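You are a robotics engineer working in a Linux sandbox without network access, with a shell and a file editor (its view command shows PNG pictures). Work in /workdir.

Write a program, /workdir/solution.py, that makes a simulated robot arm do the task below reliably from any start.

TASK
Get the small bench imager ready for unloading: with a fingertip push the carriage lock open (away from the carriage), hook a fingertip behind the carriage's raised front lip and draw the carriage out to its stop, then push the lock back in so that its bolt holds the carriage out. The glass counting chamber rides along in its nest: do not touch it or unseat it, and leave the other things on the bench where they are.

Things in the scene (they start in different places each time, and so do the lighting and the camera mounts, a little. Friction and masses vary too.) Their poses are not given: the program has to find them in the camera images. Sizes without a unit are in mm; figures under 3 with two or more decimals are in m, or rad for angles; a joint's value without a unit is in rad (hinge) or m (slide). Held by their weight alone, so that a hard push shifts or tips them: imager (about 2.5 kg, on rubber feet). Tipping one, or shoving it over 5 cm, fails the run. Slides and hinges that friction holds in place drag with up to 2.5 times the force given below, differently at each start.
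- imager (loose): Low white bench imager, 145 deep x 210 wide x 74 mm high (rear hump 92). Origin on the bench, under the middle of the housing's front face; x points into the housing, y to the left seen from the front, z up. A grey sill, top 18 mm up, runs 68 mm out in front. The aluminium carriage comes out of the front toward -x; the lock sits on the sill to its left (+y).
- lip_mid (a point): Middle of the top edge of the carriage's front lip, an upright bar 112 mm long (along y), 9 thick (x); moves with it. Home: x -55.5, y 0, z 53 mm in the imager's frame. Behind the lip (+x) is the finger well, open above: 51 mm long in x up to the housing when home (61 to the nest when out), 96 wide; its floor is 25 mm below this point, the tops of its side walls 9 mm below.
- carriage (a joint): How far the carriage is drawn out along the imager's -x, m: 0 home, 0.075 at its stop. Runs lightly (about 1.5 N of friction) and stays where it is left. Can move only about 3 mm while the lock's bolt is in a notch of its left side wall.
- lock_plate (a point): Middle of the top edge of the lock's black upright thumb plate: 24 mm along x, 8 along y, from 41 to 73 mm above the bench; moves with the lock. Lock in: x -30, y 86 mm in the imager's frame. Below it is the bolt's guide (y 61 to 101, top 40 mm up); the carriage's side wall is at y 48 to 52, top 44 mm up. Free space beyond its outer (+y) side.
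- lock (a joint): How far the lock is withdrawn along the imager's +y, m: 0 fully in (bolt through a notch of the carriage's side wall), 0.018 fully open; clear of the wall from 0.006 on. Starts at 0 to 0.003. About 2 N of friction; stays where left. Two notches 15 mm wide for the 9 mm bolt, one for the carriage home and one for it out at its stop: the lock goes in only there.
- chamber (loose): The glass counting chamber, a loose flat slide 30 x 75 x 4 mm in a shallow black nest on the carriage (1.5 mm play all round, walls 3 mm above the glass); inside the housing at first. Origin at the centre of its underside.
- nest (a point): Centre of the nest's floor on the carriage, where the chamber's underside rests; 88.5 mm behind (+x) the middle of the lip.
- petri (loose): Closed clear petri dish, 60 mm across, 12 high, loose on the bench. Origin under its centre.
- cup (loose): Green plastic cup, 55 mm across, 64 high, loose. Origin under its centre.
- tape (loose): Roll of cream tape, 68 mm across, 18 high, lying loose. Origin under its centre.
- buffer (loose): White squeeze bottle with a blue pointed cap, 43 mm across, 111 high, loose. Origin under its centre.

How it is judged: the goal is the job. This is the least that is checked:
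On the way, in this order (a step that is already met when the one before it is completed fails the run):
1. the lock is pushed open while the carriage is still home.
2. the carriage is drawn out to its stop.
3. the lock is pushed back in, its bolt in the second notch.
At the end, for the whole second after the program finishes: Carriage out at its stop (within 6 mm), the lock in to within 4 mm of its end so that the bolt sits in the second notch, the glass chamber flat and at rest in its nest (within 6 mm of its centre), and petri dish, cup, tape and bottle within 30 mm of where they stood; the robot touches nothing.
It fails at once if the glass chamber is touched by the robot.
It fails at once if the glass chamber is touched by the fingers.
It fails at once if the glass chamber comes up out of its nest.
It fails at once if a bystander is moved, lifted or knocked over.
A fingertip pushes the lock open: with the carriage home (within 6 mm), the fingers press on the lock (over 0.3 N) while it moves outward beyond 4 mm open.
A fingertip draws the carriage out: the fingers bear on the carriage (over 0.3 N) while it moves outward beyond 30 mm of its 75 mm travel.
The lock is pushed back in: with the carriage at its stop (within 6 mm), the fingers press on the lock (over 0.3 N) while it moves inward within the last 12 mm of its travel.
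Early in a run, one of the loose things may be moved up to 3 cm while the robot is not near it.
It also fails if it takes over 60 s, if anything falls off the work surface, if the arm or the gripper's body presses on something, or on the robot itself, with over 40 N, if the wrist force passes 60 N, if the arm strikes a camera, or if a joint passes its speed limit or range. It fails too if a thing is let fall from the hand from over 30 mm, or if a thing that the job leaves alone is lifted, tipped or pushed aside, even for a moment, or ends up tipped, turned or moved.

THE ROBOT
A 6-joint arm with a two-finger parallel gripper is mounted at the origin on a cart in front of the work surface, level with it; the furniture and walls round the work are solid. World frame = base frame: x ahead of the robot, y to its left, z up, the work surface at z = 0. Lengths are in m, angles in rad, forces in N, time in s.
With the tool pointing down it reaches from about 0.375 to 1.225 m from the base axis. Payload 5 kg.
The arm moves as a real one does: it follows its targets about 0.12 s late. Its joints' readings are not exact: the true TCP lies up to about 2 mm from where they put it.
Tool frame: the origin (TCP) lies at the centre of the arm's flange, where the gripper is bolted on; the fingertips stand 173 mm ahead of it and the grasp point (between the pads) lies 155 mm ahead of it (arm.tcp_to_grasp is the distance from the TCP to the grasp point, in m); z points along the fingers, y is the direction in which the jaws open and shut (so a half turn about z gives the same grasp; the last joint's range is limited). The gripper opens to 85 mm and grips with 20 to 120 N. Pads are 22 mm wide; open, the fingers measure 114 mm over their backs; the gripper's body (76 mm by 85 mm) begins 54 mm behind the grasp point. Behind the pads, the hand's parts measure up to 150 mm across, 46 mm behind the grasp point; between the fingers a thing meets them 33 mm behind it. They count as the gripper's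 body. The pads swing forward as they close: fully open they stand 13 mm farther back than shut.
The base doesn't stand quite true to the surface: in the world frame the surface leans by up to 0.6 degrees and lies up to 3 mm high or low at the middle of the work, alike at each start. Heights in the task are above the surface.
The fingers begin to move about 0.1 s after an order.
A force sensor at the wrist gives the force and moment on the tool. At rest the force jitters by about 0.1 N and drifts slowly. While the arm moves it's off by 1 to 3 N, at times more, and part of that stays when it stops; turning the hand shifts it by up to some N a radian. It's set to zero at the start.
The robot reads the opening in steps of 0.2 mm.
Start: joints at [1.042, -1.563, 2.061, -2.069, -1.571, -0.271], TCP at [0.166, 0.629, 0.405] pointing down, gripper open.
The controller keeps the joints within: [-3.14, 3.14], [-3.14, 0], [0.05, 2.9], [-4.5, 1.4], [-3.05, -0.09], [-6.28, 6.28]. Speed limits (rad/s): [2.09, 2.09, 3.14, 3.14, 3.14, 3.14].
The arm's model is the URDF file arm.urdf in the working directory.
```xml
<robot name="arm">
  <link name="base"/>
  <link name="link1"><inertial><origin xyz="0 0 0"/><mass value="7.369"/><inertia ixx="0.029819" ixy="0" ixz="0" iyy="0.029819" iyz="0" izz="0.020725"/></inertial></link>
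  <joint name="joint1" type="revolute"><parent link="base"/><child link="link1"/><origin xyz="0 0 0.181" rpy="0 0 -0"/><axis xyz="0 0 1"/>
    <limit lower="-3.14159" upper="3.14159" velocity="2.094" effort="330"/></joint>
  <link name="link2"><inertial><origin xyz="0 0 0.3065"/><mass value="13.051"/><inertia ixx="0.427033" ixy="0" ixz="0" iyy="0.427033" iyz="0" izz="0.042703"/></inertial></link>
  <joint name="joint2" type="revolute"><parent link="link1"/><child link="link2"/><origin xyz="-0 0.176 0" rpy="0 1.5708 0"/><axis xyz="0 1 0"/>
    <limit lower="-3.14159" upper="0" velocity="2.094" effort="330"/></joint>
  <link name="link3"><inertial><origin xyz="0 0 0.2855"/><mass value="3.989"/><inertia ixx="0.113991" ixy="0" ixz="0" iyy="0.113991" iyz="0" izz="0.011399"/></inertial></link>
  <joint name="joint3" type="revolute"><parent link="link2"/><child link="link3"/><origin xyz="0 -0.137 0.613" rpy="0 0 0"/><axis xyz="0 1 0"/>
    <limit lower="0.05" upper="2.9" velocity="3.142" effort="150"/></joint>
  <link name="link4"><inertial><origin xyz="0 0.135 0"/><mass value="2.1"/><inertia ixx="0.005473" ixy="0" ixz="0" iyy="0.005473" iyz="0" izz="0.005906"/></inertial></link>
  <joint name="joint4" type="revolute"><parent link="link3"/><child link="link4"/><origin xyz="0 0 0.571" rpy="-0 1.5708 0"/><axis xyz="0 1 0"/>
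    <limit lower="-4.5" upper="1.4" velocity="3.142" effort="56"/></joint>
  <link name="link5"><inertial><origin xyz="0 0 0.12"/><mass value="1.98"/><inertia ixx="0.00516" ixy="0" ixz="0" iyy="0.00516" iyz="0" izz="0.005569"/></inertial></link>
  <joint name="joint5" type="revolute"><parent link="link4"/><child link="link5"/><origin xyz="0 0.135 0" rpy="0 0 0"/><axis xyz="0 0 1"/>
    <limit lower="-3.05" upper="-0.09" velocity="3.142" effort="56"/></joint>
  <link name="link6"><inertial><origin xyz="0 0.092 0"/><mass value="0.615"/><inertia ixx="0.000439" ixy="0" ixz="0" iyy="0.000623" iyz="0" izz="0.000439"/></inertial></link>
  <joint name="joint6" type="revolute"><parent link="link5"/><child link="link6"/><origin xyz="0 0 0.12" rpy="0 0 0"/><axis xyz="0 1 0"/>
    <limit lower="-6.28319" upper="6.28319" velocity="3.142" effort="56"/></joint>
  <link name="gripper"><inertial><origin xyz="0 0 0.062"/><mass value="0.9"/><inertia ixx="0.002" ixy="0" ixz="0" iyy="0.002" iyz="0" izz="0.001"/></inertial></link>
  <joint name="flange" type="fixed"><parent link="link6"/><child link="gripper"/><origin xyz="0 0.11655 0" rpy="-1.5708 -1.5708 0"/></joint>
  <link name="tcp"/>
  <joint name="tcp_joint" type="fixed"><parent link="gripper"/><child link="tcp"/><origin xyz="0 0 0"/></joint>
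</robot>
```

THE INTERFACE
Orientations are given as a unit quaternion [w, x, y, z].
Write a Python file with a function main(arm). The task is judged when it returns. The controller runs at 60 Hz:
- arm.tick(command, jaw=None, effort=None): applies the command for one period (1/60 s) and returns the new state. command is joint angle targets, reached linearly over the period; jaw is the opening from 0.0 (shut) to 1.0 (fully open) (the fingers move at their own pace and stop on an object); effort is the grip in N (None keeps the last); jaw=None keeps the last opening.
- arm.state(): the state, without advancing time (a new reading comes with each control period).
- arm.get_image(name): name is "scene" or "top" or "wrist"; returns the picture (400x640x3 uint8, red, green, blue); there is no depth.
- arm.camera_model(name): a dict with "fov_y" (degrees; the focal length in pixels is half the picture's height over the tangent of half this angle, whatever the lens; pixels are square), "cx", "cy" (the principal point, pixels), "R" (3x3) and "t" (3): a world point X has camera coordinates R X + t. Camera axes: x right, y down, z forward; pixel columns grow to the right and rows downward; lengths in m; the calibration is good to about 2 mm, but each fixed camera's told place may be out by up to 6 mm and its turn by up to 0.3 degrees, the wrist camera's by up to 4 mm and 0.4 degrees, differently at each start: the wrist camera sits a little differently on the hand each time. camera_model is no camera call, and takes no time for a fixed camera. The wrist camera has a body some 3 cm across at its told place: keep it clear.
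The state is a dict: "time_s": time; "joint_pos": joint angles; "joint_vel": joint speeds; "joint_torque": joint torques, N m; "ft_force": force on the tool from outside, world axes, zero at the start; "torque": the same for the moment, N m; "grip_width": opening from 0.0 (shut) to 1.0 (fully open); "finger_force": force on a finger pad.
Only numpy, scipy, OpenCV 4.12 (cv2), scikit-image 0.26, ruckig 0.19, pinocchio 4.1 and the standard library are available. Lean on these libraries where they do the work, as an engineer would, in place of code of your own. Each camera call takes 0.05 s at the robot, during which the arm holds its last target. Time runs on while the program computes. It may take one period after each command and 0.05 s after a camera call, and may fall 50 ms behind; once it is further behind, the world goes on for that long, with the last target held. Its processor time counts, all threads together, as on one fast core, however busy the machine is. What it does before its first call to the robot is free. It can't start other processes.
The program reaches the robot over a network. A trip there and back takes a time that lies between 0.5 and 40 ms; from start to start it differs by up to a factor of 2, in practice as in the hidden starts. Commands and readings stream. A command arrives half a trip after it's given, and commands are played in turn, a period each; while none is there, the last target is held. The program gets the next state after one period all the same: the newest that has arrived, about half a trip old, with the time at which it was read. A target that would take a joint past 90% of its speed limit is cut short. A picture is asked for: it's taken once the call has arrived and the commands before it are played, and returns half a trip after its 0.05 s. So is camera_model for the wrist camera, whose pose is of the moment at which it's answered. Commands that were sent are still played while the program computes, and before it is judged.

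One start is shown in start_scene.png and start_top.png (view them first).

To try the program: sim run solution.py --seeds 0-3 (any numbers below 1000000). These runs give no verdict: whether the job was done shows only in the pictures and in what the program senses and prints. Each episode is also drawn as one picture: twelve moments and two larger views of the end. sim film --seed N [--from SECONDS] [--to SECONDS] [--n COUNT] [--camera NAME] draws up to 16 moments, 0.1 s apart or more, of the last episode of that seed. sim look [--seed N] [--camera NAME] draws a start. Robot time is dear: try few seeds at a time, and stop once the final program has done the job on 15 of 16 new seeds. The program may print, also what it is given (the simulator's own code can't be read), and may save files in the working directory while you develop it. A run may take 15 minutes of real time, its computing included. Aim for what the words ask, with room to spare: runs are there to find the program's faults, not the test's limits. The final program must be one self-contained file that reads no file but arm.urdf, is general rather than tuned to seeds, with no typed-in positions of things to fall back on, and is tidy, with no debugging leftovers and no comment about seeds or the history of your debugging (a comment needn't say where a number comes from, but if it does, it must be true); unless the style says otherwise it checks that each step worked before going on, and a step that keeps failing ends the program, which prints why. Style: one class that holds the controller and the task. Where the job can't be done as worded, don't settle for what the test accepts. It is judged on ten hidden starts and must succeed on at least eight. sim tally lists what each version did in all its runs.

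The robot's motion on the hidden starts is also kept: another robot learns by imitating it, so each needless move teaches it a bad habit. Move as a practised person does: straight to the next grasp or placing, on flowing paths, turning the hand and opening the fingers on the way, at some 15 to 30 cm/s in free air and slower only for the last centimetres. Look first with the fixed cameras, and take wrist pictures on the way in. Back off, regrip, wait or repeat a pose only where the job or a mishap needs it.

```bash
cd /workdir; ls -la; cat arm.urdf | head -50; sim --help; nproc
```

View /workdir/start_scene.png

View /workdir/start_top.png

```text
total 796
drwxr-xr-x  3 agent agent   4096 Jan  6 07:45 .
drwxr-xr-x 23 root  root    4096 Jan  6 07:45 ..
-rw-r--r--  1 agent agent   2856 Jan  1  1970 arm.urdf
drwxr-xr-x  2 agent agent   4096 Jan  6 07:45 pics
-rw-r--r--  1 agent agent 389977 Jan  1  1970 start_scene.png
-rw-r--r--  1 agent agent 403052 Jan  1  1970 start_top.png
<robot name="arm">
  <link name="base"/>
  <link name="link1"><inertial><origin xyz="0 0 0"/><mass value="7.369"/><inertia ixx="0.029819" ixy="0" ixz="0" iyy="0.029819" iyz="0" izz="0.020725"/></inertial></link>
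  <joint name="joint1" type="revolute"><parent link="base"/><child link="link1"/><origin xyz="0 0 0.181" rpy="0 0 -0"/><axis xyz="0 0 1"/>
    <limit lower="-3.14159" upper="3.14159" velocity="2.094" effort="330"/></joint>
  <link name="link2"><inertial><origin xyz="0 0 0.3065"/><mass value="13.051"/><inertia ixx="0.427033" ixy="0" ixz="0" iyy="0.427033" iyz="0" izz="0.042703"/></inertial></link>
  <joint name="joint2" type="revolute"><parent link="link1"/><child link="link2"/><origin xyz="-0 0.176 0" rpy="0 1.5708 0"/><axis xyz="0 1 0"/>
    <limit lower="-3.14159" upper="0" velocity="2.094" effort="330"/></joint>
  <link name="link3"><inertial><origin xyz="0 0 0.2855"/><mass value="3.989"/><inertia ixx="0.113991" ixy="0" ixz="0" iyy="0.113991" iyz="0" izz="0.011399"/></inertial></link>
  <joint name="joint3" type="revolute"><parent link="link2"/><child link="link3"/><origin xyz="0 -0.137 0.613" rpy="0 0 0"/><axis xyz="0 1 0"/>
    <limit lower="0.05" upper="2.9" velocity="3.142" effort="150"/></joint>
  <link name="link4"><inertial><origin xyz="0 0.135 0"/><mass value="2.1"/><inertia ixx="0.005473" ixy="0" ixz="0" iyy="0.005473" iyz="0" izz="0.005906"/></inertial></link>
  <joint name="joint4" type="revolute"><parent link="link3"/><child link="link4"/><origin xyz="0 0 0.571" rpy="-0 1.5708 0"/><axis xyz="0 1 0"/>
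    <limit lower="-4.5" upper="1.4" velocity="3.142" effort="56"/></joint>
  <link name="link5"><inertial><origin xyz="0 0 0.12"/><mass value="1.98"/><inertia ixx="0.00516" ixy="0" ixz="0" iyy="0.00516" iyz="0" izz="0.005569"/></inertial></link>
  <joint name="joint5" type="revolute"><parent link="link4"/><child link="link5"/><origin xyz="0 0.135 0" rpy="0 0 0"/><axis xyz="0 0 1"/>
    <limit lower="-3.05" upper="-0.09" velocity="3.142" effort="56"/></joint>
  <link name="link6"><inertial><origin xyz="0 0.092 0"/><mass value="0.615"/><inertia ixx="0.000439" ixy="0" ixz="0" iyy="0.000623" iyz="0" izz="0.000439"/></inertial></link>
  <joint name="joint6" type="revolute"><parent link="link5"/><child link="link6"/><origin xyz="0 0 0.12" rpy="0 0 0"/><axis xyz="0 1 0"/>
    <limit lower="-6.28319" upper="6.28319" velocity="3.142" effort="56"/></joint>
  <link name="gripper"><inertial><origin xyz="0 0 0.062"/><mass value="0.9"/><inertia ixx="0.002" ixy="0" ixz="0" iyy="0.002" iyz="0" izz="0.001"/></inertial></link>
  <joint name="flange" type="fixed"><parent link="link6"/><child link="gripper"/><origin xyz="0 0.11655 0" rpy="-1.5708 -1.5708 0"/></joint>
  <link name="tcp"/>
  <joint name="tcp_joint" type="fixed"><parent link="gripper"/><child link="tcp"/><origin xyz="0 0 0"/></joint>
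</robot>usage: sim [-h] {run,look,film,tally} ...

positional arguments:
  {run,look,film,tally}

options:
  -h, --help            show this help message and exit
4
```

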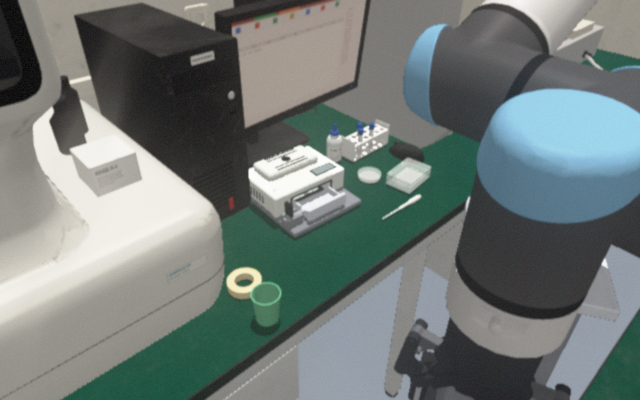

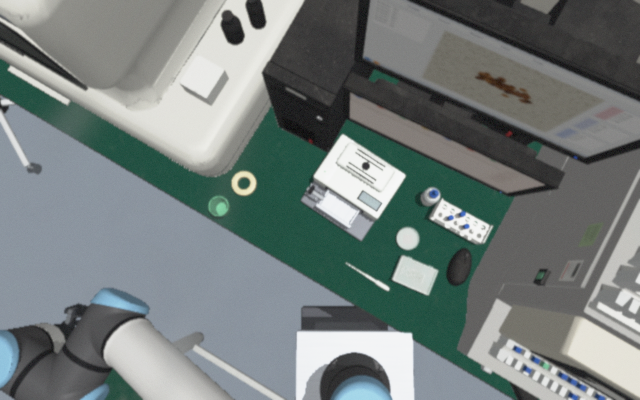

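```bash
cd /workdir; for c in run look film tally; do sim $c --help; done; ls pics; sim tally
```

```text
usage: sim run [-h] [--seeds SEEDS] [--film] program

positional arguments:
  program

options:
  -h, --help     show this help message and exit
  --seeds SEEDS
  --film
usage: sim look [-h] [--seed SEED] [--camera CAMERA]

options:
  -h, --help       show this help message and exit
  --seed SEED
  --camera CAMERA
usage: sim film [-h] [--seed SEED] [--from START] [--to STOP] [--n N]
                [--camera CAMERA]

options:
  -h, --help       show this help message and exit
  --seed SEED
  --from START
  --to STOP
  --n N
  --camera CAMERA
usage: sim tally [-h] [program]

positional arguments:
  program

options:
  -h, --help  show this help message and exit
no runs yet
```

```bash
cd /workdir; mkdir -p dev data; cat > dev/grab.py <<'E'
import numpy as np, cv2, pickle, time, os
def main(arm):
    d={}
    for n in ("scene","top","wrist"):
        d[n]=(arm.get_image(n),arm.camera_model(n))
    d['state']=arm.state()
    k=len([f for f in os.listdir('/workdir/data') if f.startswith('g')])
    pickle.dump(d,open('/workdir/data/g%d.pkl'%time.time_ns(),'wb'))
    for n in ("scene","top","wrist"): print(n,d[n][1])
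    print(d['state'], arm.tcp_to_grasp, [a for a in dir(arm) if a[0]!='_'])
E
sim run dev/grab.py --seeds 0-5; ls data pics
```

```text
seed 0: ran (1.48 s)
  peaks (forces smoothed over 0.04 s; joint_speed as a share of its limit): {'wrist_N': 0.04, 'joint_speed': 0.0}
  printed:
    scene {'fov_y': 45.68137955825557, 'cx': 321.55448430890266, 'cy': 196.02959062176177, 'R': array([[-0.97212884, -0.23406496, -0.01338291],
           [-0.12784108,  0.57707472, -0.80662347],
           [ 0.19652523, -0.78243106, -0.5909141 ]]), 't': array([0.45990794, 0.07856355, 1.04204358])}
    top {'fov_y': 44.008444908933406, 'cx': 323.55639827136685, 'cy': 201.2311884280886, 'R': array([[ 0.00266329, -0.99996817,  0.00752164],
           [-0.9918552 , -0.00359937, -0.1273197 ],
           [ 0.12734272, -0.00712128, -0.99183321]]), 't': array([0.09352396, 0.49570416, 1.32766055])}
    wrist {'fov_y': 65.30245506572265, 'cx': 317.42023325172516, 'cy': 197.34800373283264, 'R': array([[ 9.67124436e-01, -2.54302699e-01, -6.80173188e-04],
           [-2.41581898e-01, -9.19575460e-01,  3.09869586e-01],
           [-7.94261427e-02, -2.99518131e-01, -9.50778827e-01]]), 't': array([0.00093818, 0.57752483, 0.58154021])}
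    {'time_s': 0.1833, 'joint_pos': array([ 1.04200754, -1.56329561,  2.06119955, -2.06879706, -1.57079706,
           -0.27099672]), 'joint_vel': array([-1.33011163e-05,  6.48524720e-05, -4.19071419e-04, -1.00429097e-03,
            2.28551401e-04, -2.03121377e-05]), 'joint_torque': array([-2.89298978e-01, -4.16499612e+01, -4.16312681e+01, -4.12664052e+00,
           -3.63245956e-02,  4.78260172e-03]), 'ft_force': array([0.07724841, 0.1331814 , 0.01166747]), 'torque': array([-0.00585311,  0.00459644,  0.00654106]), 'finger_force': 0.0, 'grip_width': 0.9994379391100702} 0.1547 ['MotionError', 'camera_model', 'get_image', 'state', 'tcp_to_grasp', 'tick']
seed 1: ran (1.49 s)
  peaks (forces smoothed over 0.04 s; joint_speed as a share of its limit): {'wrist_N': 0.04, 'joint_speed': 0.0}
  printed:
    scene {'fov_y': 45.68137955825557, 'cx': 321.55448430890266, 'cy': 196.02959062176177, 'R': array([[-0.9594559 , -0.2818504 ,  0.002177  ],
           [-0.17034626,  0.57369298, -0.80116073],
           [ 0.22455854, -0.76904923, -0.59844528]]), 't': array([0.50869235, 0.08271347, 1.04039467])}
    top {'fov_y': 44.008444908933406, 'cx': 323.55639827136685, 'cy': 201.2311884280886, 'R': array([[-0.01917846, -0.99976424,  0.01018129],
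           [-0.99450731,  0.01802765, -0.10310294],
           [ 0.10289509, -0.01210273, -0.99461858]]), 't': array([0.08620259, 0.46038763, 1.33540064])}
    wrist {'fov_y': 65.30245506572265, 'cx': 317.42023325172516, 'cy': 197.34800373283264, 'R': array([[ 9.67124486e-01, -2.54302508e-01, -6.80220654e-04],
           [-2.41581708e-01, -9.19575535e-01,  3.09869510e-01],
           [-7.94261081e-02, -2.99518062e-01, -9.50778851e-01]]), 't': array([0.0009381 , 0.57752489, 0.58154006])}
    {'time_s': 0.1917, 'joint_pos': array([ 1.04199942, -1.5632999 ,  2.06119622, -2.06879934, -1.57080037,
           -0.27099629]), 'joint_vel': array([-0.00014755, -0.00020301, -0.00102793, -0.00014067, -0.00098842,
           -0.00052767]), 'joint_torque': array([-2.69080284e-01, -4.16580797e+01, -4.16312000e+01, -4.13648033e+00,
            1.52587923e-02,  1.46469681e-02]), 'ft_force': array([ 0.04406135, -0.01586554, -0.06411918]), 'torque': array([-0.00973002, -0.00807084,  0.00648015]), 'finger_force': 0.0, 'grip_width': 0.9994379391100702} 0.1547 ['MotionError', 'camera_model', 'get_image', 'state', 'tcp_to_grasp', 'tick']
seed 2: ran (1.5 s)
  peaks (forces smoothed over 0.04 s; joint_speed as a share of its limit): {'wrist_N': 0.04, 'joint_speed': 0.0}
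  printed:
    scene {'fov_y': 45.68137955825557, 'cx': 321.55448430890266, 'cy': 196.02959062176177, 'R': array([[-0.96229397, -0.27187954,  0.00847504],
           [-0.16949465,  0.57496046, -0.80043241],
           [ 0.21274838, -0.77168775, -0.59936311]]), 't': array([0.4710414 , 0.09294388, 1.04026383])}
    top {'fov_y': 44.008444908933406, 'cx': 323.55639827136685, 'cy': 201.2311884280886, 'R': array([[-2.92528060e-02, -9.99571616e-01, -9.26361956e-04],
           [-9.91896798e-01,  2.91428015e-02, -1.23658562e-01],
           [ 1.23632585e-01, -2.69850446e-03, -9.92324393e-01]]), 't': array([0.09696841, 0.47707095, 1.35509317])}
    wrist {'fov_y': 65.30245506572265, 'cx': 317.42023325172516, 'cy': 197.34800373283264, 'R': array([[ 9.67124426e-01, -2.54302736e-01, -6.80163579e-04],
           [-2.41581940e-01, -9.19575464e-01,  3.09869540e-01],
           [-7.94261336e-02, -2.99518085e-01, -9.50778842e-01]]), 't': array([0.00093827, 0.57752513, 0.58153993])}
    {'time_s': 0.1917, 'joint_pos': array([ 1.0419995 , -1.56330531,  2.06120097, -2.0688006 , -1.57079163,
           -0.27100181]), 'joint_vel': array([-8.49308589e-05,  1.46087994e-04, -1.38195530e-03,  3.53479412e-04,
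           -5.57305438e-04, -2.73180417e-04]), 'joint_torque': array([-2.74799581e-01, -4.16620108e+01, -4.16173125e+01, -4.12033208e+00,
           -1.37024897e-03,  1.44140617e-03]), 'ft_force': array([ 0.27407846, -0.02697948, -0.05869906]), 'torque': array([-0.00466663,  0.00095756,  0.00300964]), 'finger_force': 0.0, 'grip_width': 0.9994379391100702} 0.1547 ['MotionError', 'camera_model', 'get_image', 'state', 'tcp_to_grasp', 'tick']
seed 3: ran (1.48 s)
  peaks (forces smoothed over 0.04 s; joint_speed as a share of its limit): {'wrist_N': 0.04, 'joint_speed': 0.0}
  printed:
    scene {'fov_y': 45.68137955825557, 'cx': 321.55448430890266, 'cy': 196.02959062176177, 'R': array([[-0.95974449, -0.27992497,  0.02307654],
           [-0.18468878,  0.56704545, -0.80271384],
           [ 0.2116142 , -0.77466217, -0.59591775]]), 't': array([0.47970252, 0.10370523, 1.05027805])}
    top {'fov_y': 44.008444908933406, 'cx': 323.55639827136685, 'cy': 201.2311884280886, 'R': array([[-0.01244599, -0.9999214 ,  0.00151463],
           [-0.99381868,  0.01220289, -0.11034274],
           [ 0.11031559, -0.0028786 , -0.99389244]]), 't': array([0.08812993, 0.47501031, 1.35461943])}
    wrist {'fov_y': 65.30245506572265, 'cx': 317.42023325172516, 'cy': 197.34800373283264, 'R': array([[ 9.67124486e-01, -2.54302508e-01, -6.80220654e-04],
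           [-2.41581708e-01, -9.19575535e-01,  3.09869510e-01],
           [-7.94261081e-02, -2.99518062e-01, -9.50778851e-01]]), 't': array([0.00093815, 0.57752494, 0.58154014])}
    {'time_s': 0.1833, 'joint_pos': array([ 1.04199603, -1.56330031,  2.06120088, -2.06880429, -1.57079882,
           -0.27100261]), 'joint_vel': array([-2.55392101e-04,  4.20076607e-04, -1.88321469e-04, -3.11363701e-04,
            3.86380649e-04, -9.11512775e-05]), 'joint_torque': array([-3.09023912e-01, -4.16560385e+01, -4.16374906e+01, -4.09753424e+00,
            4.54088464e-03,  1.71613915e-02]), 'ft_force': array([ 0.0730565 , -0.21930936,  0.04406972]), 'torque': array([-0.00201068,  0.00280148,  0.00171045]), 'finger_force': 0.0, 'grip_width': 0.9994379391100702} 0.1547 ['MotionError', 'camera_model', 'get_image', 'state', 'tcp_to_grasp', 'tick']
seed 4: ran (1.48 s)
  peaks (forces smoothed over 0.04 s; joint_speed as a share of its limit): {'wrist_N': 0.04, 'joint_speed': 0.0}
  printed:
    scene {'fov_y': 45.68137955825557, 'cx': 321.55448430890266, 'cy': 196.02959062176177, 'R': array([[-0.96192949, -0.27300064,  0.01274013],
           [-0.174043  ,  0.57597386, -0.79872595],
           [ 0.21071471, -0.77053538, -0.60156009]]), 't': array([0.49043776, 0.09420814, 1.06462395])}
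    top {'fov_y': 44.008444908933406, 'cx': 323.55639827136685, 'cy': 201.2311884280886, 'R': array([[-0.03270296, -0.99941283,  0.01022351],
           [-0.99107548,  0.03110418, -0.12962222],
           [ 0.12922811, -0.0143713 , -0.99151075]]), 't': array([0.08876265, 0.49628197, 1.31917901])}
    wrist {'fov_y': 65.30245506572265, 'cx': 317.42023325172516, 'cy': 197.34800373283264, 'R': array([[ 9.67124436e-01, -2.54302699e-01, -6.80173188e-04],
           [-2.41581898e-01, -9.19575460e-01,  3.09869586e-01],
           [-7.94261427e-02, -2.99518131e-01, -9.50778827e-01]]), 't': array([0.00093812, 0.5775248 , 0.58154004])}
    {'time_s': 0.1833, 'joint_pos': array([ 1.04200535, -1.56329669,  2.06119722, -2.06880512, -1.57078981,
           -0.27100245]), 'joint_vel': array([-3.53590631e-04,  7.39903578e-05, -2.38417528e-05, -3.28478484e-04,
            1.36636133e-04, -5.95319498e-04]), 'joint_torque': array([-2.98372932e-01, -4.16529706e+01, -4.16317577e+01, -4.13687921e+00,
            8.31279086e-03, -2.57055346e-02]), 'ft_force': array([0.13237412, 0.05070007, 0.08274619]), 'torque': array([-0.00221449, -0.01125661,  0.00779493]), 'finger_force': 0.0, 'grip_width': 0.9994379391100702} 0.1547 ['MotionError', 'camera_model', 'get_image', 'state', 'tcp_to_grasp', 'tick']
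seed 5: ran (1.5 s)
  peaks (forces smoothed over 0.04 s; joint_speed as a share of its limit): {'wrist_N': 0.04, 'joint_speed': 0.0}
  printed:
    scene {'fov_y': 45.68137955825557, 'cx': 321.55448430890266, 'cy': 196.02959062176177, 'R': array([[-0.95857608, -0.2848047 , -0.00426449],
           [-0.1593696 ,  0.54868389, -0.82069929],
           [ 0.23607887, -0.78602308, -0.57134446]]), 't': array([0.50927639, 0.10789169, 1.04253807])}
    top {'fov_y': 44.008444908933406, 'cx': 323.55639827136685, 'cy': 201.2311884280886, 'R': array([[-0.01973329, -0.99978084,  0.00699035],
           [-0.99065701,  0.01860859, -0.1351015 ],
           [ 0.13494181, -0.00959104, -0.99080711]]), 't': array([0.08866328, 0.48366823, 1.34920201])}
    wrist {'fov_y': 65.30245506572265, 'cx': 317.42023325172516, 'cy': 197.34800373283264, 'R': array([[ 9.67124426e-01, -2.54302736e-01, -6.80163579e-04],
           [-2.41581940e-01, -9.19575464e-01,  3.09869540e-01],
           [-7.94261336e-02, -2.99518085e-01, -9.50778842e-01]]), 't': array([0.00093829, 0.57752512, 0.58154003])}
    {'time_s': 0.1917, 'joint_pos': array([ 1.04200207, -1.56329789,  2.06119805, -2.06879948, -1.570807  ,
           -0.27100227]), 'joint_vel': array([-0.00017937, -0.0001762 , -0.00026658,  0.00068893, -0.00060328,
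           -0.00062411]), 'joint_torque': array([-3.04861572e-01, -4.16494357e+01, -4.16241792e+01, -4.14977071e+00,
            1.75348463e-02,  1.44266943e-02]), 'ft_force': array([0.24228396, 0.02315103, 0.06741173]), 'torque': array([0.00150711, 0.00207992, 0.00112717]), 'finger_force': 0.0, 'grip_width': 0.9994379391100702} 0.1547 ['MotionError', 'camera_model', 'get_image', 'state', 'tcp_to_grasp', 'tick']
6 run
data:
g1799221587078210911.pkl
g1799221587081820766.pkl
g1799221587127650754.pkl
g1799221587155203796.pkl
g1799221591684334994.pkl
g1799221592257924239.pkl

pics:
```

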